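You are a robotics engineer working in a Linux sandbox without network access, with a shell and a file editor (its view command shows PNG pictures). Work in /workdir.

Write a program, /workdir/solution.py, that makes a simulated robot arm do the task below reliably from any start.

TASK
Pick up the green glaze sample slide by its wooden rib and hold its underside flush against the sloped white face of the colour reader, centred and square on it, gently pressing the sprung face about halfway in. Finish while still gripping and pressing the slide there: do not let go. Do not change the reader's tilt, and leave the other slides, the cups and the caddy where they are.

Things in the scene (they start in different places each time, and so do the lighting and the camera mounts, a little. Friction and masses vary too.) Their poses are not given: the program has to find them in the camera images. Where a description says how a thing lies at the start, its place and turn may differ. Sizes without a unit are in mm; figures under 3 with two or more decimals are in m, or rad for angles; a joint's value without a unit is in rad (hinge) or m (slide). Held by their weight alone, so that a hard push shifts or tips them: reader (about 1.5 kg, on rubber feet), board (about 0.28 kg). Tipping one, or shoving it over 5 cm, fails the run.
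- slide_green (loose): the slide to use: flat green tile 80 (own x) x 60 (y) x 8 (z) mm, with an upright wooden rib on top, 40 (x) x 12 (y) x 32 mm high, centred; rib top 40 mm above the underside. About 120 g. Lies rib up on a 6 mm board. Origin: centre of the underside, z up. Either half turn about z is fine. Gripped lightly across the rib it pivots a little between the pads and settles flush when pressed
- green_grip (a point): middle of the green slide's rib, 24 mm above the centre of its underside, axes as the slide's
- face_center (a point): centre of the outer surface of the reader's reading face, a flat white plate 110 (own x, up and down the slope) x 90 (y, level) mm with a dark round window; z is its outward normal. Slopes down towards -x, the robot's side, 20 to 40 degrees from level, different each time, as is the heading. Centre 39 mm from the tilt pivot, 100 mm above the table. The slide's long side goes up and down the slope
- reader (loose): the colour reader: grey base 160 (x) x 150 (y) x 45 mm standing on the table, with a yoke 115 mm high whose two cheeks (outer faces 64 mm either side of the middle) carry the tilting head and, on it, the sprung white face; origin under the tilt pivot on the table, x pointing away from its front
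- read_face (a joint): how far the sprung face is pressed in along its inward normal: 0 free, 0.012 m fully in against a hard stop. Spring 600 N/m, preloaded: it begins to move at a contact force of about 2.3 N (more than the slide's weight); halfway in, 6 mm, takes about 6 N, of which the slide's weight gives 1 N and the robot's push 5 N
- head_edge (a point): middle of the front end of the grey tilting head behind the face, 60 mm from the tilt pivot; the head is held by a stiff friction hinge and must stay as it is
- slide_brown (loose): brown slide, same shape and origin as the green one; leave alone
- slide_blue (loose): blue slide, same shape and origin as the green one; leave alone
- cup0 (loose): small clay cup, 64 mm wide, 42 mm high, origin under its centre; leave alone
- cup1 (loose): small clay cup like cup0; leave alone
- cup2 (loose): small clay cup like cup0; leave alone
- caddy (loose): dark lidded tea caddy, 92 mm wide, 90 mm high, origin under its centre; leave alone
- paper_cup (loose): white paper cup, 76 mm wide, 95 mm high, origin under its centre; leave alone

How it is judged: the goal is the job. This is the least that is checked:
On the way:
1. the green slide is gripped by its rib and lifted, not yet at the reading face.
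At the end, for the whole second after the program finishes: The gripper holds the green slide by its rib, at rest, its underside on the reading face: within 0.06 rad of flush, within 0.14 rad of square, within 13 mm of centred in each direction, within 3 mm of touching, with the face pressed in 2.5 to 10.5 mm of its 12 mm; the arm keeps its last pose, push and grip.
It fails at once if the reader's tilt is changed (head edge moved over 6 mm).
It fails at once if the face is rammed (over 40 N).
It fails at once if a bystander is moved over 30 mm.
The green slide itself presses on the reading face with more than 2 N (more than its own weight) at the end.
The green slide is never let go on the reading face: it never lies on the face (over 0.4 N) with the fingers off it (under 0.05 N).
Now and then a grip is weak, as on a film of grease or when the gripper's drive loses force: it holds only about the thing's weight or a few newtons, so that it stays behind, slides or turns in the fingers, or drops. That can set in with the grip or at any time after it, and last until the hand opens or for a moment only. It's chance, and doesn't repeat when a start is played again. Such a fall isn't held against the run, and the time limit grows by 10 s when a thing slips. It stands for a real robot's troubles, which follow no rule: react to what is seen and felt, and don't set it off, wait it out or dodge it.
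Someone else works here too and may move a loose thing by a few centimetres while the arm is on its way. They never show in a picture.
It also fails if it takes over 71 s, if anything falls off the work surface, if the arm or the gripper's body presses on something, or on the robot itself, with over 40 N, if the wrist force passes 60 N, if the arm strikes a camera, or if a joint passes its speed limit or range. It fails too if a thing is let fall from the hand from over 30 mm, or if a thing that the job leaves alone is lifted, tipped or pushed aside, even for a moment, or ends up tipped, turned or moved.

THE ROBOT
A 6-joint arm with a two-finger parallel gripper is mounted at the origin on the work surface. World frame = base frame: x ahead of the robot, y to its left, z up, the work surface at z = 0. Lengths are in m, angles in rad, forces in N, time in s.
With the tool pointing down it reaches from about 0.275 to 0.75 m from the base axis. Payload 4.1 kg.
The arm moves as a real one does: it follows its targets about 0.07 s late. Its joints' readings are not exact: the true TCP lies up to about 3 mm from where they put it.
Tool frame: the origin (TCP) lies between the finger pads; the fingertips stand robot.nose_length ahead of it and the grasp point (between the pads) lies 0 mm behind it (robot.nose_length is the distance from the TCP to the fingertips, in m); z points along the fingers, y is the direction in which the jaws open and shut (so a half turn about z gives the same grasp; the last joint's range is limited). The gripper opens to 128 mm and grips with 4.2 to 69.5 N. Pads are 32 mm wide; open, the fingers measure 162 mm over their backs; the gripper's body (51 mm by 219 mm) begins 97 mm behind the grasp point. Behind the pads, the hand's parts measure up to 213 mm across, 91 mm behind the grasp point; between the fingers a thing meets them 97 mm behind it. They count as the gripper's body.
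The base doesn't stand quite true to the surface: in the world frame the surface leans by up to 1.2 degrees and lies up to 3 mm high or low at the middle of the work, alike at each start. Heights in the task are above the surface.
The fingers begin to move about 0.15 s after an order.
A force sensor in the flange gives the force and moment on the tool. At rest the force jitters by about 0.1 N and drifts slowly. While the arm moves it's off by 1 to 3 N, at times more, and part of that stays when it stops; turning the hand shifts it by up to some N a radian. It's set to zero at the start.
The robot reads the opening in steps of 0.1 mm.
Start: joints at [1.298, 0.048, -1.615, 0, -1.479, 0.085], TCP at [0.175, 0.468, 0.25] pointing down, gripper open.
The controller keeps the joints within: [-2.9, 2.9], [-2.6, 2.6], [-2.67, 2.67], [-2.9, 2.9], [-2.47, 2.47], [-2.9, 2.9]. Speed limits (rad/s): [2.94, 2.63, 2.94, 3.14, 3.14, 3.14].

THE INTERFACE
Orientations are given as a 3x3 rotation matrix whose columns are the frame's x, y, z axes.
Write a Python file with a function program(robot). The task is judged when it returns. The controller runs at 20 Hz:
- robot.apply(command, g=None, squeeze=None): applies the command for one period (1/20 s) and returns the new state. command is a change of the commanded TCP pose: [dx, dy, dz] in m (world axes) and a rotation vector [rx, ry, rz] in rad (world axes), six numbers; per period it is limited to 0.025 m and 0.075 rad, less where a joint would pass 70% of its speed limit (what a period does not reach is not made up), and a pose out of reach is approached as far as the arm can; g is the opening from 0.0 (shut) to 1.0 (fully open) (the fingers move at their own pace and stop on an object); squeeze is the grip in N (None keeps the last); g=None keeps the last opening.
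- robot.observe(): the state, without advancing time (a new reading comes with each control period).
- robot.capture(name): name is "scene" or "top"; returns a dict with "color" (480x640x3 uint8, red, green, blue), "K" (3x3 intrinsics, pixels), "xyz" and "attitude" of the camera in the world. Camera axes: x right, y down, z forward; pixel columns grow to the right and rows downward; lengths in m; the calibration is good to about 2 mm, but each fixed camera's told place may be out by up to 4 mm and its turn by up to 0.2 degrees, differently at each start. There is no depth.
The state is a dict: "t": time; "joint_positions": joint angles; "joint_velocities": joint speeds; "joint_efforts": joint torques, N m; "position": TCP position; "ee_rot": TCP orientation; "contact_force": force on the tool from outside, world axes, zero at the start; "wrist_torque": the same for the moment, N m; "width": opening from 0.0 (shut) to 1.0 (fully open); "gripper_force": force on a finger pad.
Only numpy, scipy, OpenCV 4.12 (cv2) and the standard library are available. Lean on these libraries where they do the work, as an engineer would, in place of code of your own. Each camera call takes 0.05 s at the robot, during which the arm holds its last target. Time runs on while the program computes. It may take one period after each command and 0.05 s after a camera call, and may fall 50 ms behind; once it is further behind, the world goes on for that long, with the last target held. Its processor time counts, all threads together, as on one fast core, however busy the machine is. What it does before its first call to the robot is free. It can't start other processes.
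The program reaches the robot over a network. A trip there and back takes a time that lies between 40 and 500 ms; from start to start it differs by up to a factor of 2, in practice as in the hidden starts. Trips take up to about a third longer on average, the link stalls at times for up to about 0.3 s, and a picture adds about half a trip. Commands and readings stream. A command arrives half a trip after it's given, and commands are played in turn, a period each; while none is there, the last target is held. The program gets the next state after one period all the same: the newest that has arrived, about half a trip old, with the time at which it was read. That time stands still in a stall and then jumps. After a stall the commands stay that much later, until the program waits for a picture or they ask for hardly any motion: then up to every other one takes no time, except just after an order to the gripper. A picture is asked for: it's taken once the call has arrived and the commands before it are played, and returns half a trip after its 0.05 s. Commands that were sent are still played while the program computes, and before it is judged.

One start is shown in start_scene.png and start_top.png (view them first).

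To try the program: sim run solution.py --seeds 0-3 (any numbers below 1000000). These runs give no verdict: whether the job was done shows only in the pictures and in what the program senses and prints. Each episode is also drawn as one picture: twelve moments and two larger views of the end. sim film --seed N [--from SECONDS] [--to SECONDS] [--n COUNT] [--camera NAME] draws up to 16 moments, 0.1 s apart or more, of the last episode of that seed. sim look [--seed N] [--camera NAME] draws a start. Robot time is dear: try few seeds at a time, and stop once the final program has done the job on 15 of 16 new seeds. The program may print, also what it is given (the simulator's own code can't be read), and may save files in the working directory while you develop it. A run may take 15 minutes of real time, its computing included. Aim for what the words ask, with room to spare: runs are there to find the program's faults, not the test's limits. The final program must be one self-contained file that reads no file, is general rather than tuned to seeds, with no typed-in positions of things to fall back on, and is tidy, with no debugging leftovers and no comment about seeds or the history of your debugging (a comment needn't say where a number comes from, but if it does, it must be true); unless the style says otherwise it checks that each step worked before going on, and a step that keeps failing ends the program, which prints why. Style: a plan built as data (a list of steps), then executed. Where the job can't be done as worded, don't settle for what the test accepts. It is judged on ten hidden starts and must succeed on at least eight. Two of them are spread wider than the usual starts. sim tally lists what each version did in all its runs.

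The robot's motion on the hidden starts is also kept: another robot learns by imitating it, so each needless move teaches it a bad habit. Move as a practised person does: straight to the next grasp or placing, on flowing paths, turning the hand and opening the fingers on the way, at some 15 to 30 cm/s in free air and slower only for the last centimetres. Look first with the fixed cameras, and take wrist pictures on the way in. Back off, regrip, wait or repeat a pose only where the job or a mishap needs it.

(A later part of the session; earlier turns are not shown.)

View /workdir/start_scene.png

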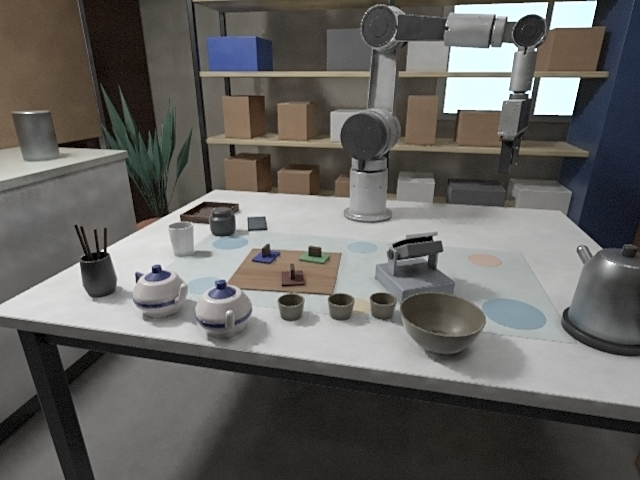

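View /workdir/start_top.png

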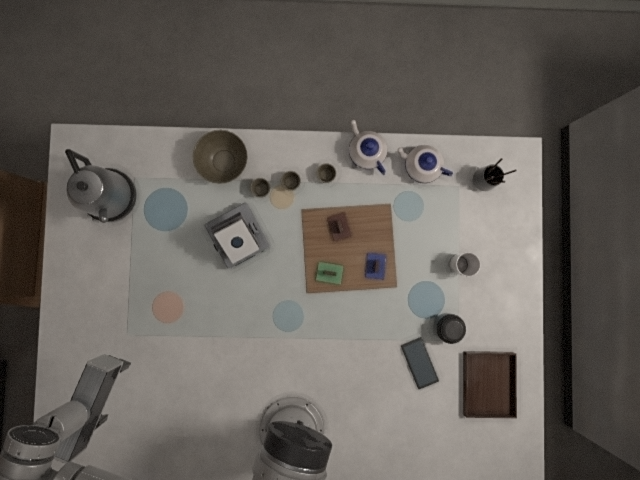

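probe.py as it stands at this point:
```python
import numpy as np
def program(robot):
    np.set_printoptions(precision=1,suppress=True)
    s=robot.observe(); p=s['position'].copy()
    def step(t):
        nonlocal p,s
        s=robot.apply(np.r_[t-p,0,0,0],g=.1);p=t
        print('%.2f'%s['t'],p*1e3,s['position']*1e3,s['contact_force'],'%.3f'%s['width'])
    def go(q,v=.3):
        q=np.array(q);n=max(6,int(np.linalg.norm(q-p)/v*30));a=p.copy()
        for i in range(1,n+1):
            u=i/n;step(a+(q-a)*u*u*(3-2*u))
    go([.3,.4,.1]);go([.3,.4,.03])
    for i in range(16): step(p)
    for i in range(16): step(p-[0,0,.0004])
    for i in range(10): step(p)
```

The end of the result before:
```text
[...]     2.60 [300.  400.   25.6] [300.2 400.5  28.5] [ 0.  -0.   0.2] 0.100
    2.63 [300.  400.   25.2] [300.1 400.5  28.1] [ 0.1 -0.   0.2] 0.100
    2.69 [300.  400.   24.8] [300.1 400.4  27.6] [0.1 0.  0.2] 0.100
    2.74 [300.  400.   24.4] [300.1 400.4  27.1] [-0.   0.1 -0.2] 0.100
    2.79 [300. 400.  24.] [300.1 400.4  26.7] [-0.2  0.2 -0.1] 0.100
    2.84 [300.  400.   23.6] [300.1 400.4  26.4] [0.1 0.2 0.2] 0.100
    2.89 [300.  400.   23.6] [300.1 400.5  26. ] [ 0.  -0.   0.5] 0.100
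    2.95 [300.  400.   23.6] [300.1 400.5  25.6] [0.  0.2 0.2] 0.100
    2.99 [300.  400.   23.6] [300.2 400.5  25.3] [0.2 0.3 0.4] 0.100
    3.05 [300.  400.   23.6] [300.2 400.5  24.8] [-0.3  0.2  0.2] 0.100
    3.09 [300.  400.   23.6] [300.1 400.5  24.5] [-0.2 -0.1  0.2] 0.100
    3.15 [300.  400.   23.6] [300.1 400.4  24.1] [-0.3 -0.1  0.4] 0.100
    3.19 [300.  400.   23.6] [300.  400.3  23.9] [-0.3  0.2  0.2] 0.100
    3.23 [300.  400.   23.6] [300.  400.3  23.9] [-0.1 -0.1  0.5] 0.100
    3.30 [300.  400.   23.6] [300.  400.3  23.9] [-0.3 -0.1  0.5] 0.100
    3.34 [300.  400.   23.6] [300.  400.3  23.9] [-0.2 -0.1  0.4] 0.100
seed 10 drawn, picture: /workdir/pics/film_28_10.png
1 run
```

```bash
cd /workdir; cat > probe.py <<'E'
import numpy as np
def program(robot):
    s=robot.observe(); p=s['position'].copy()
    def go(q):
        nonlocal p,s
        q=np.array(q);n=int(20*max(np.sqrt(5.8*np.linalg.norm(q-p)/.5),np.linalg.norm(q-p)/.25));a=p.copy()
        for i in range(1,n+1):
            u=i/n;t=a+(q-a)*u**3*(10-15*u+6*u*u);s=robot.apply(np.r_[t-p,0,0,0],g=.1);p=t
    for k,(x,y) in enumerate(((.33,.15),(.63,.1),(.33,-.28))):
        go([x,y,.04]);go([x,y,.011-.0046+.004*x-.0136*y+.005])
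        for i in range(10): s=robot.apply(np.zeros(6))
        f0=s['contact_force'][2];L=[]
        for i in range(50):
            s=robot.apply([0,0,-.00025,0,0,0]);p[2]-=.00025;L.append((p[2],s['position'][2],s['contact_force'][2]-f0))
            if L[-1][2]>3:break
        z=s['position'][2]-.011
        for i in range(5):
            s=robot.apply(np.zeros(6));L.append((p[2],s['position'][2],s['contact_force'][2]-f0))
        print(x,y,'surface mm',round(z*1e3,2),'pred',round(-4.6+4*x-13.6*y,2))
        if k==1: print(' | '.join('%.2f %.2f %.1f'%(a*1e3,b*1e3,c) for a,b,c in L[-11:]))
        go([x,y,.04])
        if k==1: go([.33,.0,.04])
E
sim run probe.py --seeds 9-10; sim run probe.py --seeds 6
```

```text
seed 9: ran (18.75 s)
  peaks (forces smoothed over 0.04 s; joint_speed as a share of its limit): {'wrist_N': 49.85, 'joint_speed': 0.31}
  printed:
    0.33 0.15 surface mm -5.27 pred -5.32
    0.63 0.1 surface mm -2.36 pred -3.44
    7.56 9.80 0.4 | 7.31 9.56 0.2 | 7.06 9.30 0.2 | 6.81 9.08 0.6 | 6.56 8.75 0.8 | 6.31 8.64 9.9 | 6.31 8.62 11.5 | 6.31 8.62 12.0 | 6.31 8.61 13.7 | 6.31 8.58 16.6 | 6.31 8.55 21.0
    0.33 -0.28 surface mm 1.49 pred 0.53
seed 10: ran (18.52 s)
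  peaks (forces smoothed over 0.04 s; joint_speed as a share of its limit): {'wrist_N': 44.17, 'joint_speed': 0.31}
  printed:
    0.33 0.15 surface mm -5.25 pred -5.32
    0.63 0.1 surface mm -2.35 pred -3.44
    7.81 9.84 -0.3 | 7.56 9.61 -0.0 | 7.31 9.39 -0.5 | 7.06 9.08 -0.7 | 6.81 8.80 -0.4 | 6.56 8.65 7.8 | 6.56 8.62 10.9 | 6.56 8.62 11.2 | 6.56 8.61 12.3 | 6.56 8.58 15.5 | 6.56 8.56 19.3
    0.33 -0.28 surface mm 1.49 pred 0.53
seed 9 drawn, picture: /workdir/pics/film_30_9.png
seed 10 drawn, picture: /workdir/pics/film_30_10.png
2 run
seed 6: ran (18.47 s)
  peaks (forces smoothed over 0.04 s; joint_speed as a share of its limit): {'wrist_N': 38.13, 'joint_speed': 0.31}
  printed:
    0.33 0.15 surface mm -5.2 pred -5.32
    0.63 0.1 surface mm -2.37 pred -3.44
    7.81 9.77 0.1 | 7.56 9.53 -0.2 | 7.31 9.27 -0.2 | 7.06 9.04 0.1 | 6.81 8.72 1.5 | 6.56 8.63 9.6 | 6.56 8.62 11.3 | 6.56 8.61 11.7 | 6.56 8.60 13.5 | 6.56 8.57 17.4 | 6.56 8.55 20.5
    0.33 -0.28 surface mm 1.45 pred 0.53
seed 6 drawn, picture: /workdir/pics/film_31_6.png
1 run
```

```bash
cd /workdir; cat > part_vision.py <<'E'
"""Hold the green slide flush on the colour reader's sprung face, pressed halfway in.

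Box models of the reader and the slide are fitted to both fixed cameras; the press is ended
by force. The job is the list PLAN at the end of the file. All poses are in the table frame
(the world frame turned to lie true on the work surface). Units: m, rad, N, s.
"""
from collections import Counter, namedtuple
from itertools import product

import cv2
import numpy as np
from scipy.ndimage import convolve1d
from scipy.optimize import least_squares
from scipy.spatial.transform import Rotation
from scipy.special import expit

cv2.setNumThreads(1)
X, Y, Z = np.eye(3)

# Cell calibration, surveyed by touch: the work surface is z = height + slope . (x, y).
SURFACE_HEIGHT, SURFACE_SLOPE = -0.005, (0.0067, -0.0152)

# The things.
BOARD_TOP = 0.006
TILE_TOP, RIB_TOP, RIB_WIDTH = 0.008, 0.040, 0.012
PIVOT_HEIGHT, FACE_OFFSET = 0.100, 0.039
TILT_RANGE = np.radians([20, 40])
SPRING_RATE, SPRING_PRELOAD, PRESS_DEPTH = 600.0, 2.3, 0.006
PRESS_FORCE = SPRING_PRELOAD + SPRING_RATE * PRESS_DEPTH


class StepFailed(Exception):
    """A step's check failed; `resume` names the step that can put it right, if one can."""

    def __init__(self, why, resume=None):
        super().__init__(why)
        self.resume = resume


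# ---------------------------------------------------------------- geometry

def turn(rotvec):
    return cv2.Rodrigues(np.asarray(rotvec, float))[0]


def rotvec(matrix):
    return Rotation.from_matrix(matrix).as_rotvec()


def length(v):
    return np.linalg.norm(v, axis=-1)


class Pose(namedtuple("Pose", "p R")):
    """A rigid frame; calling it maps its own points to its parent's."""

    def __call__(self, points):
        return self.p + np.asarray(points) @ self.R.T

    def __matmul__(self, other):
        return Pose(self(other.p), self.R @ other.R)

    def inverse(self):
        return Pose(-self.p @ self.R, self.R.T)

    def shifted(self, by):
        return Pose(self.p + by, self.R)

    def lifted(self, by):
        """Moved along its own z."""
        return self.shifted(by * self.R[:, 2])


TABLE = Pose(SURFACE_HEIGHT * Z, turn([SURFACE_SLOPE[1], -SURFACE_SLOPE[0], 0]))
UNIT_CORNERS = np.array(list(product((0, 1), repeat=3)))


class Box:
    """A block in a frame, between two corners given in mm."""

    def __init__(self, frame, low, high):
        self.frame, self.low, self.high = frame, np.divide(low, 1e3), np.divide(high, 1e3)

    def points(self, fractions=UNIT_CORNERS):
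        return self.frame(self.low + fractions * (self.high - self.low))

    def edge_samples(self, spacing=0.006):
        """Points along the twelve edges as fractions of the size, and each one's axis."""
        fractions, axes = [], []
        for axis in range(3):
            n = int((self.high - self.low)[axis] / spacing)
            grid = list(product((np.arange(n) + 0.5) / n, (0, 1), (0, 1)))
            fractions.append(np.roll(grid, axis, axis=1))
            axes += [axis] * len(grid)
        return np.vstack(fractions), axes

    def hides(self, points, eye):
        start = self.frame.inverse()(points)
        ray = (eye - points) @ self.frame.R + 1e-12
        a, b = (self.low + 1e-5 - start) / ray, (self.high - 1e-5 - start) / ray
        return np.minimum(a, b).max(axis=1).clip(0) < np.maximum(a, b).min(axis=1)


def hand_boxes(tool, opening):
    """What the hand can hide, drawn a little large: two fingers, the body and the wrist."""
    half = opening * 500
    return [Box(tool, (-19, half - 2, -97), (19, half + 21, 12)),
            Box(tool, (-19, -half - 21, -97), (19, 2 - half, 12)),
            Box(tool, (-29, -113, -210), (29, 113, -85)),
            Box(tool, (-50, -55, -520), (50, 55, -210))]


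# ---------------------------------------------------------------- pictures

class View:
    """One picture with its camera; `shift` (pixels) corrects the camera's told pose."""

    def __init__(self, name, shot, shift):
        self.name, self.K, self.shift = name, shot["K"], shift
        self.camera = TABLE.inverse() @ Pose(shot["xyz"], shot["attitude"])
        self.eye = self.camera.p
        red, green, blue = cv2.split(cv2.GaussianBlur(np.float32(shot["color"]), (3, 3), 0.5))
        self.grey = (red + green + blue) / 3
        self.green = (green - np.maximum(red, blue)) / (green + 10)

    def project(self, points):
        q = (points - self.eye) @ (self.camera.R @ self.K.T)
        return q[..., :2] / q[..., 2:] + self.shift

    def ray(self, pixel):
        return self.camera.R @ np.linalg.solve(self.K, np.append(pixel - self.shift, 1))

    def point_at_height(self, pixel, z):
        ray = self.ray(pixel)
        return self.eye + ray * (z - self.eye[2]) / ray[2]

    def sample(self, pixels, how=cv2.INTER_LINEAR):
        return cv2.remap(self.grey, np.float32(pixels), None, how, borderMode=cv2.BORDER_REPLICATE)

    def contrast(self, pixels, across, how=cv2.INTER_LINEAR):
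        return np.abs(self.sample(pixels + across, how) - self.sample(pixels - across, how))


# ---------------------------------------------------------------- seeing the reader

class Reader(namedtuple("Reader", "x y heading tilt")):
    def base(self):
        return Pose(np.array([self.x, self.y, 0]), turn(self.heading * Z))

    def head(self):
        return self.base() @ Pose(PIVOT_HEIGHT * Z, turn(-self.tilt * Y))

    def face(self):
        return self.head().lifted(FACE_OFFSET)

    def boxes(self):
        """Face, head, the dark block between them, base and cheeks, as fitted to pictures."""
        base, head = self.base(), self.head()
        return [Box(head, (-55, -45, 30.5), (55, 45, 39)),
                Box(head, (-58.8, -49.1, -12.3), (58.8, 49.1, 17.8)),
                Box(head, (-46.8, -34, 17.8), (46.8, 34, 30.5)),
                Box(base, (-69.3, -73.6, 4), (89.1, 73.6, 43)),
                Box(base, (-16.8, 56.7, 43), (16.8, 64, 116)),
                Box(base, (-16.8, -64, 43), (16.8, -56.7, 116))]

    def edge_points(self):
        return np.vstack([box.points(at) for box, (at, _) in zip(self.boxes(), READER_EDGES)])

    def edges_in(self, view, screens):
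        """The edge points in sight: their indices, pixels, image normals and weights."""
        boxes, points = self.boxes(), self.edge_points()
        along = np.vstack([box.frame.R.T[axes] for box, (_, axes) in zip(boxes, READER_EDGES)])
        hidden = np.any([box.hides(points, view.eye) for box in [*boxes, *screens]], axis=0)
        index = np.flatnonzero(~hidden)
        pixels = view.project(points[index])
        tangent = view.project(points[index] + 1e-3 * along[index]) - pixels
        size = length(tangent) + 1e-9
        normal = tangent[:, ::-1] * [-1, 1] / size[:, None]
        return index, pixels, normal, np.sqrt(size / size.max(initial=1e-9))


READER_EDGES = [box.edge_samples() for box in Reader(0, 0, 0, 0).boxes()]
CAMERA_DOUBT = {"top": (1.0, 1.0), "scene": (0.8, 2.0)}     # pixels, across and down
MIN_EDGE_POINTS = 20
MIN_READER_MATCH = 0.3


def match_edges(view, reader, screens, reach):
    """For each model edge point in sight, the picture's best edge within `reach` pixels."""
    index, pixels, normal, weight = reader.edges_in(view, screens)
    steps = np.arange(-reach, reach + 0.01, 0.1)
    line = pixels[:, None] + steps[:, None] * normal[:, None]
    slope = view.contrast(line, 0.6 * normal[:, None], cv2.INTER_CUBIC)
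    slope = cv2.GaussianBlur(slope, (9, 1), 2)
    peak = slope == cv2.dilate(slope, np.ones((1, 3), np.uint8))
    peak[:, [0, -1]] = False
    score = slope * peak * np.exp(-(steps / reach) ** 2)
    found = pixels + steps[score.argmax(axis=1), None] * normal
    return index, found, normal, weight * np.clip((score.max(axis=1) - 3) / 15, 0, 1)


def fit_reader(views, reader, screens=(), calibrate=False, reaches=(3, 2, 1.5)):
    """Refine the reader's pose; with `calibrate` also its tilt and the views' shifts."""
    def unpack(v):
        if calibrate:
            return Reader(*v[:4]), v[4:].reshape(-1, 2)
        return Reader(*v, reader.tilt), [view.shift for view in views]

    def misfit(v):
        guess, shifts = unpack(v)
        points, out = guess.edge_points(), []
        for view, shift, (index, found, normal, weight) in zip(views, shifts, matches):
            gap = view.project(points[index]) - view.shift + shift - found
            gap = (gap * normal).sum(axis=1) * weight / 0.4
            out += [0.4 * np.sign(gap) * np.sqrt(np.log1p(gap ** 2)), shift / CAMERA_DOUBT[view.name]]
        return np.concatenate(out)

    for reach in reaches:
        matches = [match_edges(view, reader, screens, reach) for view in views]
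        start = np.hstack([reader, *(view.shift for view in views)] if calibrate else reader[:3])
        scale = [0.003, 0.003, 0.05, 0.05, 1, 1, 1, 1][:len(start)]
        reader, shifts = unpack(least_squares(misfit, start, x_scale=scale, max_nfev=5).x)
        for view, shift in zip(views, shifts):
            view.shift = shift
    return reader


def edge_match(views, reader, screens=(), moves=np.zeros((1, 3)), every=1):
    """How well the model lies on picture edges (0 to 1), for each of some small moves of it."""
    origin, total, weights = reader.head().p, 0, 0
    for view in views:
        _, pixels, normal, weight = (np.float32(a[::every]) for a in reader.edges_in(view, screens))
        moved = pixels + np.float32(view.project(origin + moves) - view.project(origin))[:, None]
        total += np.minimum(view.contrast(moved, 0.8 * normal) / 30, 1) @ weight
        weights += weight.sum()
    return total / weights


def guess_reader(top):
    """A rough pose from above: a dark spot in a light plate of the face's outline."""
    grey = cv2.GaussianBlur(cv2.log(top.grey + 10), (0, 0), 0.7)
    pixel = (top.eye[2] - PIVOT_HEIGHT - FACE_OFFSET) / top.K[0, 0]
    radius = np.hypot(*np.mgrid[-13:14, -13:14]) * pixel
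    spots = (cv2.erode(grey, np.uint8((radius > 0.026) & (radius < 0.032)))
             - cv2.dilate(grey, np.uint8(radius < 0.010)))
    along = np.linspace(-0.85, 0.85, 8)
    rim = np.array([q for s, a in product((-1, 1), along) for q in ((s, a, 0), (a, s, 0))])
    guesses = []
    for _ in range(4):
        _, depth, _, spot = cv2.minMaxLoc(spots)
        cv2.circle(spots, spot, 10, -1, -1)
        centre = top.point_at_height(np.array(spot), Reader(0, 0, 0, TILT_RANGE.mean()).face().p[2])
        angles = np.array(list(product(np.radians(np.arange(-87, 88, 3)), np.linspace(*TILT_RANGE, 5))))
        axes = Rotation.from_euler("ZY", angles * [1, -1]).as_matrix()
        inside, outside = (top.sample(top.project(centre + (rim * half) @ axes.transpose(0, 2, 1)))
                           for half in ((0.051, 0.041, 0), (0.060, 0.050, 0)))
        score = np.log((inside + 10) / (outside + 10)).clip(-0.5, 0.5).mean(axis=1)
        best = score.argmax()
        pivot = centre - FACE_OFFSET * axes[best, :, 2]
        guesses.append((score[best] + 0.2 * depth, Reader(*pivot[:2], *angles[best])))
    return max(guesses)[1]


def grid_moves(first, second, reach, step):
    steps = np.arange(-reach, reach + step / 2, step)
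    return (steps[:, None, None] * first + steps[:, None] * second).reshape(-1, 3)


def find_reader(top, scene):
    """The reader's pose and tilt in clear view; it also brings the two cameras into agreement."""
    rough = guess_reader(top)
    moves, options = grid_moves(Y, Z, 0.014, 0.002), []
    for tilt in np.linspace(*TILT_RANGE, 9):
        drift = rough._replace(tilt=tilt).face().p - rough.face().p
        option = Reader(rough.x - drift[0], rough.y - drift[1], rough.heading, tilt)
        match = edge_match([scene], option, moves=moves)
        options.append((match.max(), option, match.argmax()))
    _, reader, best = max(options)
    origin = reader.head().p
    scene.shift = scene.shift + scene.project(origin + moves[best]) - scene.project(origin)
    reader = fit_reader([top, scene], reader, calibrate=True, reaches=(2.5, 1.5, 1.5))
    plausible = TILT_RANGE[0] - 0.15 < reader.tilt < TILT_RANGE[1] + 0.15
    return reader if plausible and edge_match([top, scene], reader)[0] > MIN_READER_MATCH else None


def track_reader(views, reader, screens):
    """Find the reader again, partly hidden by the hand, within 7 cm of where it stood."""
    views = [view for view in views if len(reader.edges_in(view, screens)[0]) > 5 * MIN_EDGE_POINTS]
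    if not views:
        return None
    moves, options = grid_moves(X, Y, 0.07, 0.0035), []
    for swing in sorted(np.linspace(-0.4, 0.4, 11), key=abs):
        option = reader._replace(heading=reader.heading + swing)
        match = edge_match(views, option, screens, moves, every=3)
        move = moves[match.argmax()]
        options.append((match.max(), option._replace(x=reader.x + move[0], y=reader.y + move[1])))
        if len(options) == 1 and length(move) < 0.002:
            break
    reader = fit_reader(views, max(options)[1], screens, reaches=(2.5, 1.5))
    return reader if edge_match(views, reader, screens)[0] > MIN_READER_MATCH else None


# ---------------------------------------------------------------- seeing the slide

GREEN = 0.11                # least greenness of the tile
MIN_SLIDE_MATCH = 0.6
# How far the slide may be from a guess: along, then about, its own x, y and z.
LYING_FLAT = np.array([0.03, 0.03, 0, 0, 0, 0.5])
LYING_ANYHOW = np.array([0.03, 0.03, 0.03, 0.5, 0.5, 0.5])
IN_HAND = np.array([0.01, 0.01, 0.01, 0, 0.1, 0])


def green_patches(view, least=25):
    """The pixels of each green patch in the picture, largest first."""
    mask = cv2.morphologyEx(np.uint8(view.green > GREEN), cv2.MORPH_OPEN, np.ones((2, 2), np.uint8))
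    mask = cv2.morphologyEx(mask, cv2.MORPH_CLOSE, np.ones((7, 7), np.uint8))
    outlines, _ = cv2.findContours(mask, cv2.RETR_EXTERNAL, cv2.CHAIN_APPROX_NONE)
    outlines = [o for o in outlines if least < cv2.contourArea(o) < 1500]
    return [o[:, 0] for o in sorted(outlines, key=cv2.contourArea, reverse=True)]


def cover(view, box, pixels):
    """How much of each pixel the box covers, with edges as soft as the picture's colour."""
    corners = view.project(box.points())
    hull = corners[cv2.convexHull(np.float32(corners), returnPoints=False)[:, 0]]
    side = np.roll(hull, -1, axis=0) - hull
    inward = side[:, ::-1] * [-1, 1] / (length(side)[:, None] + 1e-9)
    return expit((inward @ pixels.T - (inward * hull).sum(axis=1)[:, None]).min(axis=0) / 0.5)


def tile_box(slide):
    return Box(slide, (-40, -30, 0), (40, 30, 8))


def draw_slide(view, slide, pixels):
    """How green the slide would make each pixel."""
    green = cover(view, tile_box(slide), pixels)
    if slide.inverse()(view.eye)[2] > TILE_TOP:
        green *= 1 - cover(view, Box(slide, (-20, -6, 8), (20, 6, 40)), pixels)
    return green


def green_around(view, slide, screens, margin=7):
    """The pixels about the slide that nothing hides, and how green (0 to 1) each one is."""
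    corners = view.project(tile_box(slide).points())
    size = view.green.shape[::-1]
    low = np.clip(corners.min(axis=0) - margin, 0, size).astype(int)
    high = np.clip(corners.max(axis=0) + margin, 0, size).astype(int)
    pixels = np.mgrid[low[0]:high[0], low[1]:high[1]].reshape(2, -1).T
    green = view.green[pixels[:, 1], pixels[:, 0]]
    clear = np.all([cover(view, box, pixels) < 0.5 for box in screens], axis=0) | (green > GREEN)
    full = np.median(green[green > GREEN]) if np.any(green > GREEN) else 2 * GREEN
    return pixels[clear], np.clip((green[clear] / full - 0.15) / 0.7, 0, 1)


def fit_slide(views, guess, freedom, screens=()):
    """Refine the slide's pose; also returns how well it matches the pictures (0 to 1)."""
    seen = [(view, *green_around(view, guess, screens)) for view in views]
    green = np.concatenate([g for _, _, g in seen])
    free = np.diag(freedom)[freedom > 0]

    def pose(v):
        step = v @ free
        return guess @ Pose(step[:3], turn(step[3:]))

    def drawn(v):
        return np.concatenate([draw_slide(view, pose(v), pixels) for view, pixels, _ in seen])

    best = least_squares(lambda v: np.append(drawn(v) - green, 0.5 * v), np.zeros(len(free)),
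                         loss="soft_l1", f_scale=0.5, ftol=1e-3, max_nfev=15).x
    model = drawn(best)
    return pose(best), 2 * model @ green / (model @ model + green @ green + 5)


def flat(position, heading):
    return Pose(position, turn(heading * Z))


def outline_pose(view, outline, height):
    """A rough pose of a slide that lies flat at this height and shows this outline."""
    points = [view.point_at_height(pixel, height + TILE_TOP)[:2] for pixel in cv2.convexHull(outline)[:, 0]]
    centre, (a, b), angle = cv2.minAreaRect(np.float32(points) * 1e3)
    return flat(np.append(np.divide(centre, 1e3), height), np.radians(angle + 90 * (b > a)))
E
cat > t_vis.py <<'E'
import time,pickle,common
exec(open('part_vision.py').read())
np.set_printoptions(precision=1,suppress=True,linewidth=170)
Ps,_=pickle.load(open('joint.pkl','rb'));L=[]
for s in range(24):
    t,c=common.load(s);t0=time.process_time();top,sc=View('top',t,np.zeros(2)),View('scene',c,np.zeros(2))
    r=find_reader(top,sc);t1=time.process_time()
    pt=green_patches(top);g=outline_pose(top,pt[0],BOARD_TOP);a,m=fit_slide([top,sc],g,LYING_FLAT);t2=time.process_time()
    b,m2=fit_slide([sc],a,LYING_FLAT);f,m3=fit_slide([top,sc],a,LYING_ANYHOW);tp,_=fit_slide([top],a,LYING_FLAT)
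    t3=time.process_time();r2=track_reader([top,sc],Reader(r.x+.03,r.y-.035,r.heading+.2,r.tilt),[]);t4=time.process_time()
    print(s,'%.2f %.2f %.2f'%(t1-t0,t2-t1,t4-t3),(r-Ps[s][:4])*[1e3,1e3,57,57],'%.2f'%edge_match([top,sc],r)[0],(np.array(r2)-r)[:3]*[1e3,1e3,57],len(pt),'%.2f %.2f %.2f'%(m,m2,m3),'top',(tp.p-a.p)[:2]*1e3,'scene',(b.p-a.p)[:2]*1e3,rotvec(b.R@a.R.T)[2:]*57,'free',(f.p-a.p)*1e3,rotvec(f.R@a.R.T)*57)
    for v in(top,sc):
        u,w=v.project(a.p).astype(int);L.append(cv2.resize(np.clip(v.green[w-25:w+25,u-30:u+30]*600+40,0,255),None,fx=3,fy=3,interpolation=0))
cv2.imwrite('z.png',np.vstack([np.hstack(L[i:i+8]) for i in range(0,48,8)]))
E
OMP_NUM_THREADS=1 python3 t_vis.py
```

View /workdir/z.png

```text
0 0.11 0.01 0.18 [ 1.4 -0.3 -0.1 -0.3] 0.70 [-0.  -0.   0.1] 1 0.91 0.90 0.93 top [ 1.7 -0.1] scene [-8.3 -1.5] [2.4] free [ 2.1 -0.2  3.8] [-1.2 -3.   2.1]
1 0.10 0.01 0.16 [-3.6 -4.6 -0.1 -0.2] 0.69 [-0.  -0.  -0.1] 1 0.91 0.89 0.93 top [1.5 0.4] scene [-10.7  -2.5] [2.2] free [1.7 0.3 2.9] [ 0.4 -5.8  0.7]
2 0.09 0.01 0.16 [-0.1 -0.1 -0.1 -0.3] 0.71 [ 0.  -0.  -0.1] 1 0.92 0.91 0.93 top [ 1.2 -0.5] scene [-5.1 -0.2] [-1.] free [1.2 0.9 0.4] [ 4.  -4.6  0. ]
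3 0.09 0.01 0.15 [-0.4 -0.2 -0.1 -0.4] 0.70 [ 0.   0.1 -0. ] 1 0.91 0.91 0.94 top [1.3 0.4] scene [-9.3 -0.4] [-3.1] free [2.3 1.2 3.7] [ 0.9 -4.5 -0.7]
4 0.08 0.01 0.16 [ 0.3 -0.2 -0.  -0.3] 0.63 [-0.  -0.   0.1] 1 0.89 0.87 0.92 top [1.4 0.6] scene [-5.7 -4.7] [4.9] free [3.1 0.9 2.1] [ 3.5 -7.1 -0.1]
5 0.09 0.01 0.16 [-0.4 -0.6  0.  -0.4] 0.70 [-0.1  0.   0. ] 1 0.88 0.89 0.92 top [1.4 0.9] scene [-13.6  -1.6] [-5.] free [1.6 1.8 6.7] [ 2.1 -0.5 -1.3]
6 0.10 0.01 0.17 [-0.6 -0.1  0.  -0.2] 0.67 [-0.   0.   0.1] 1 0.88 0.90 0.91 top [1.6 1.3] scene [-8.5 -3. ] [6.7] free [3.6 1.6 3.5] [ 2.6 -6.3  1.1]
7 0.10 0.01 0.17 [ 0.4 -0.1  0.  -0.1] 0.65 [-0.  0. -0.] 1 0.91 0.92 0.93 top [2.  1.1] scene [-6.3 -2.5] [0.3] free [3.1 0.7 2.5] [ 1.  -6.6 -0.2]
8 0.09 0.01 0.18 [-1.1 -0.2  0.1 -0.2] 0.67 [-0. -0.  0.] 1 0.88 0.91 0.93 top [2.  1.1] scene [-15.2  -3.2] [-8.6] free [2.3 1.1 6.7] [ 1.4 -1.8 -0.7]
9 0.09 0.01 0.18 [ 0.1 -0.4 -0.1 -0.4] 0.67 [0.  0.1 0.2] 1 0.88 0.85 0.90 top [ 1.5 -0.1] scene [-9.7  0.2] [-2.1] free [2.1 1.8 0.3] [ 6.  -7.9  4.5]
10 0.11 0.01 0.17 [-0.1 -0.  -0.1 -0.1] 0.68 [-0.2 -0.1  0.2] 1 0.89 0.92 0.92 top [1.4 0.8] scene [-7.8 -5.9] [2.6] free [2.7 0.5 4.1] [ 1.5 -3.4  1.5]
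11 0.11 0.01 0.17 [-0.2 -0.7  0.  -0.3] 0.69 [-0.1 -0.  -0.1] 1 0.89 0.86 0.91 top [1.5 0.9] scene [-9.4 -1.7] [-0.] free [2.4 1.3 3.3] [ 2.9 -4.6 -1.1]
12 0.09 0.01 0.17 [-1.4 -0.6 -0.   0. ] 0.63 [-0.1  0.   0.1] 1 0.89 0.88 0.92 top [1.7 0.7] scene [-11.3  -3.3] [3.7] free [2.2 0.4 3. ] [-0.4 -7.6  1.8]
13 0.09 0.01 0.18 [ 0.2 -0.4 -0.2 -0.2] 0.66 [-0.1  0.1  0.1] 1 0.92 0.92 0.94 top [ 1.4 -0.2] scene [-5.8 -1.4] [0.1] free [2.2 0.7 2.2] [ 1.2 -4.9  0.5]
14 0.10 0.01 0.18 [-0.5 -0.6 -0.1 -0.2] 0.60 [-0.1  0.   0.1] 1 0.90 0.90 0.92 top [1.2 0.6] scene [-7.  -0.5] [4.1] free [2.7 0.8 2. ] [ 1.1 -6.4  0.7]
15 0.10 0.01 0.18 [-1.2 -0.7  0.1 -0.3] 0.60 [-0.2  0.   0.1] 1 0.88 0.90 0.92 top [1.7 1. ] scene [-8.9 -0.4] [-1.] free [3.4 0.5 2.9] [ 0.2 -7.1 -0.3]
16 0.10 0.01 0.17 [-0.9  0.4  0.1 -0.1] 0.69 [-0.   0.1  0.2] 1 0.90 0.88 0.93 top [1.1 0.6] scene [-11.1  -3.1] [-2.7] free [2.3 0.4 3.6] [ 1.  -5.5 -0.8]
17 0.09 0.01 0.16 [-1.5 -1.   0.1 -0.2] 0.67 [-0.1  0.   0.1] 1 0.91 0.92 0.93 top [0.7 1.7] scene [-6.3 -3.6] [1.3] free [2.  1.1 2.8] [ 0.8 -4.1  0.7]
18 0.10 0.01 0.16 [-1.1 -0.3  0.  -0.2] 0.71 [-0. -0.  0.] 1 0.92 0.91 0.94 top [1.5 0.7] scene [-6.6 -1.8] [-2.3] free [2.3 0.6 2.3] [ 2.  -6.2 -0.2]
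19 0.08 0.01 0.17 [ 0.6 -0.4  0.1 -0.2] 0.69 [-0.  0.  0.] 1 0.89 0.90 0.92 top [1.8 1. ] scene [-9.  -3.5] [3.8] free [2.8 1.  3.8] [ 0.4 -4.3  1.4]
20 0.09 0.01 0.18 [-0.2 -0.1 -0.1 -0.2] 0.68 [-0.1  0.  -0.1] 1 0.93 0.92 0.94 top [1.3 0.3] scene [-3.1 -0.8] [1.2] free [1.8 0.  1. ] [-2.1 -4.9  1.1]
21 0.09 0.01 0.16 [ 0.7 -0.9 -0.  -0.3] 0.66 [-0.  0.  0.] 1 0.92 0.92 0.93 top [ 1.1 -0.1] scene [-3.3 -0.4] [-0.9] free [2.3 1.1 0.2] [ 2.7 -6.1  0.7]
22 0.08 0.01 0.16 [ 0.2 -0.1 -0.1 -0.3] 0.65 [-0.1  0.   0.1] 1 0.91 0.90 0.93 top [1.8 0.1] scene [-7.1 -0.4] [2.2] free [2.5 0.8 2.1] [ 1.9 -6.   0.8]
23 0.09 0.02 0.16 [ 0.4  0.1  0.  -0.5] 0.68 [ 0. -0.  0.] 1 0.92 0.91 0.93 top [1.2 0.1] scene [-5.4 -1.3] [1.8] free [1.1 0.8 0.3] [ 3.5 -5.   2.1]
[ WARN:0@7.775] global loadsave.cpp:1063 imwrite_ Unsupported depth image for selected encoder is fallbacked to CV_8U.
```

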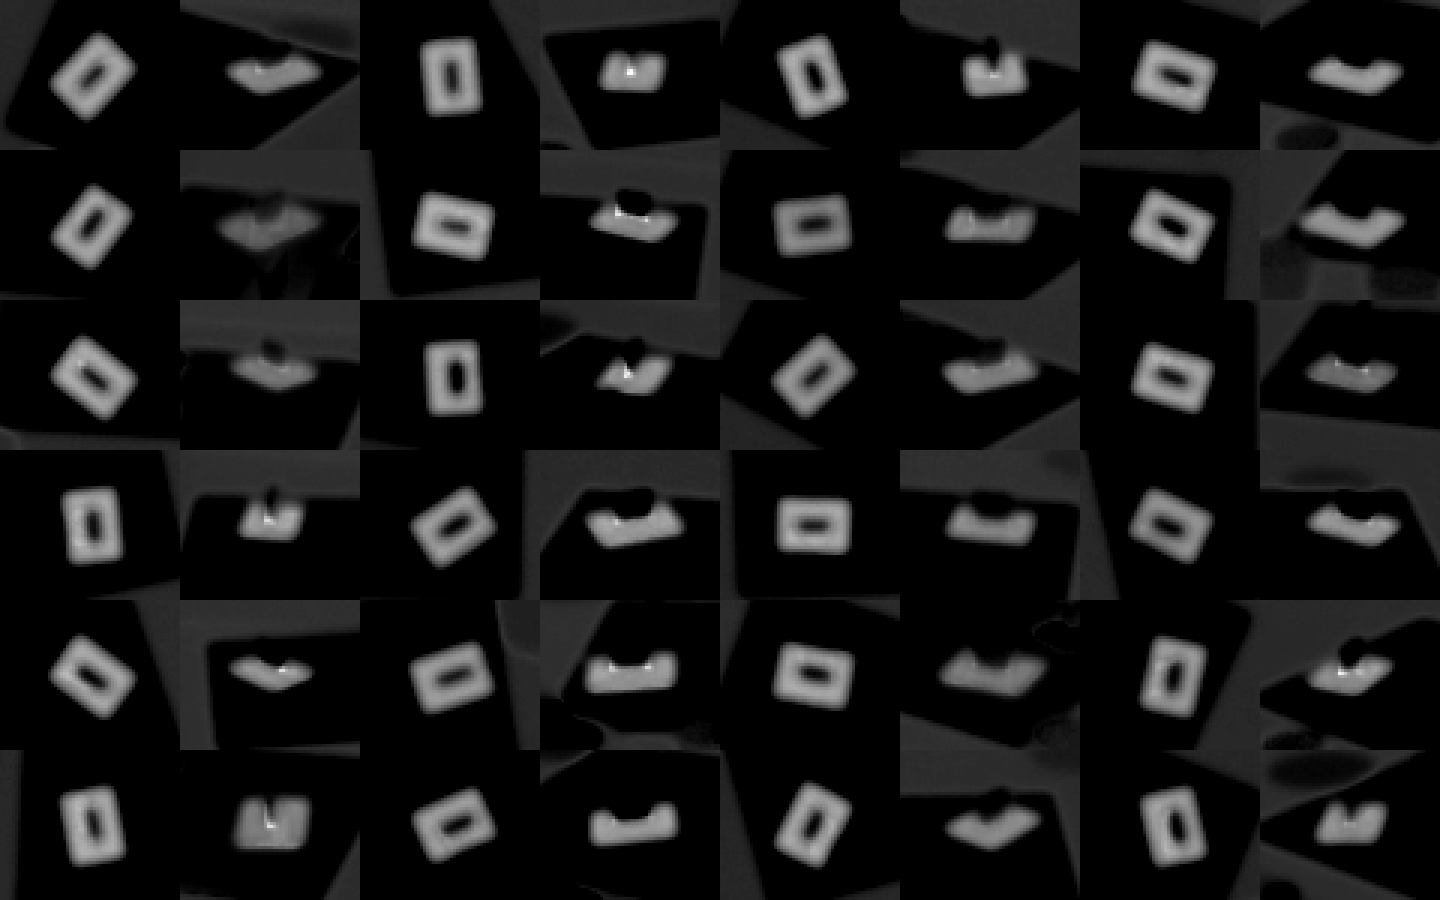

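```bash
cd /workdir; python3 - <<'E'
s=open('part_vision.py').read()
s=s.replace('''        self.green = (green - np.maximum(red, blue)) / (green + 10)
''','''        self.is_green = green - np.maximum(red, blue) > GREEN * (green + 30)
        self.green = green - (red + blue) / 2
''')
s=s.replace("np.uint8(view.green > GREEN)","np.uint8(view.is_green)")
s=s.replace('''    green = view.green[pixels[:, 1], pixels[:, 0]]
    clear = np.all([cover(view, box, pixels) < 0.5 for box in screens], axis=0) | (green > GREEN)
    full = np.median(green[green > GREEN]) if np.any(green > GREEN) else 2 * GREEN
    return pixels[clear], np.clip((green[clear] / full - 0.15) / 0.7, 0, 1)
''','''    green, is_green = (image[pixels[:, 1], pixels[:, 0]] for image in (view.green, view.is_green))
    clear = np.all([cover(view, box, pixels) < 0.5 for box in screens], axis=0) | is_green
    full = np.percentile(green[is_green], 75) if is_green.sum() > 5 else np.inf
    return pixels[clear], np.clip((green[clear] / full - 0.15) / 0.75, 0, 1)
''')
s=s.replace("GREEN = 0.11 ","GREEN = 0.06 ")
open('part_vision.py','w').write(s)
t=open('t_vis.py').read().replace('*600+40','*3+40')
open('t_vis.py','w').write(t)
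E
OMP_NUM_THREADS=1 python3 t_vis.py | sed 's/ .*\] [0-9] 0\./ 0./'
```

View /workdir/z.png

```text
0 0.96 0.96 0.98 top [ 1.4 -0. ] scene [-7.3 -0.9] [1.7] free [1.7 0.1 3.9] [ 0.2 -1.5 -0.3]
1 0.96 0.96 0.98 top [1.2 0.7] scene [-10.5  -2.5] [0.3] free [1.6 0.6 4.8] [ 0.6 -3.  -0.4]
2 0.96 0.96 0.97 top [ 0.8 -0.6] scene [-3.9  0.3] [-1.2] free [0.8 0.9 1. ] [ 5.  -2.1 -0.1]
3 0.96 0.96 0.98 top [1.2 0.4] scene [-7.3 -0.9] [-2.] free [1.7 0.9 3.7] [ 0.3 -2.6 -0.3]
4 0.96 0.95 0.96 top [0.7 1.1] scene [-3.5 -3.4] [4.7] free [1.5 0.6 2.2] [ 1.6 -3.   0.5]
5 0.94 0.96 0.98 top [1.3 1. ] scene [-11.6  -2.9] [-2.5] free [1.5 1.  6. ] [-0.1 -0.4 -0.4]
6 0.95 0.96 0.97 top [0.8 1.2] scene [-5.9 -2.9] [1.3] free [1.4 0.9 3.3] [ 0.2 -2.6  0.2]
7 0.96 0.97 0.97 top [1.4 0.9] scene [-5.1 -2.3] [-1.3] free [1.8 0.4 2.7] [ 0.5 -3.7  0.1]
8 0.94 0.96 0.98 top [1.5 0.6] scene [-14.4  -3.6] [-4.2] free [1.7 0.8 6.9] [ 0.7  0.9 -0.4]
9 0.95 0.93 0.96 top [ 0.8 -0.3] scene [-8.1 -0.1] [-1.8] free [1.  0.9 1.4] [ 3.9 -4.6  1.1]
10 0.95 0.96 0.97 top [1.  0.6] scene [-7.2 -4.6] [1.8] free [1.5 0.6 3.8] [ 1.2 -2.4  0.3]
11 0.96 0.96 0.97 top [1.1 0.7] scene [-6.3 -1.8] [-1.7] free [1.3 0.7 3.4] [ 0.8 -0.8 -0.8]
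12 0.95 0.96 0.97 top [1.2 0.7] scene [-10.   -3.1] [1.] free [1.5 0.4 4.7] [-1.9 -2.7 -0.4]
13 0.97 0.97 0.98 top [ 1.2 -0.3] scene [-5.  -0.9] [0.5] free [1.5 0.4 2.5] [ 1.3 -3.1  0.2]
14 0.96 0.96 0.97 top [0.9 0.4] scene [-4.6 -0.9] [0.6] free [1.5 0.4 1.7] [ 0.  -4.1  0. ]
15 0.95 0.96 0.97 top [1.4 0.6] scene [-7.1 -0.7] [-1.] free [2.  0.1 3. ] [-0.4 -4.2  0. ]
16 0.95 0.95 0.98 top [1.  0.5] scene [-9.6 -3.3] [-2.8] free [1.6 0.3 4.2] [-0.3 -2.5  0. ]
17 0.96 0.97 0.98 top [0.5 1.7] scene [-5.4 -3.8] [0.3] free [1.2 0.9 3.3] [ 1.3 -1.8 -0.2]
18 0.96 0.96 0.97 top [1.3 0.7] scene [-5.2 -1.2] [-2.] free [1.3 0.7 2.8] [ 0.4 -2.2 -0.3]
19 0.95 0.96 0.97 top [1.2 0.7] scene [-7.9 -3. ] [1.8] free [1.5 0.8 4.3] [-0.6 -1.2  0. ]
20 0.97 0.97 0.98 top [1.3 0.4] scene [-5.2 -1.5] [0.1] free [1.6 0.4 2.9] [-0.6 -4.   0. ]
21 0.97 0.97 0.97 top [ 0.6 -0.4] scene [-1.9 -0. ] [-0.3] free [1.1 0.4 0.3] [ 1.3 -4.5  0.2]
22 0.96 0.96 0.97 top [1.3 0.1] scene [-5.8  0. ] [1.8] free [1.8 0.8 2.3] [ 2.4 -4.4  0. ]
23 0.97 0.96 0.98 top [0.7 0.1] scene [-4.3 -1.3] [1.3] free [0.9 0.5 1.6] [ 0.2 -2.8  0.6]
[ WARN:0@8.021] global loadsave.cpp:1063 imwrite_ Unsupported depth image for selected encoder is fallbacked to CV_8U.
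```

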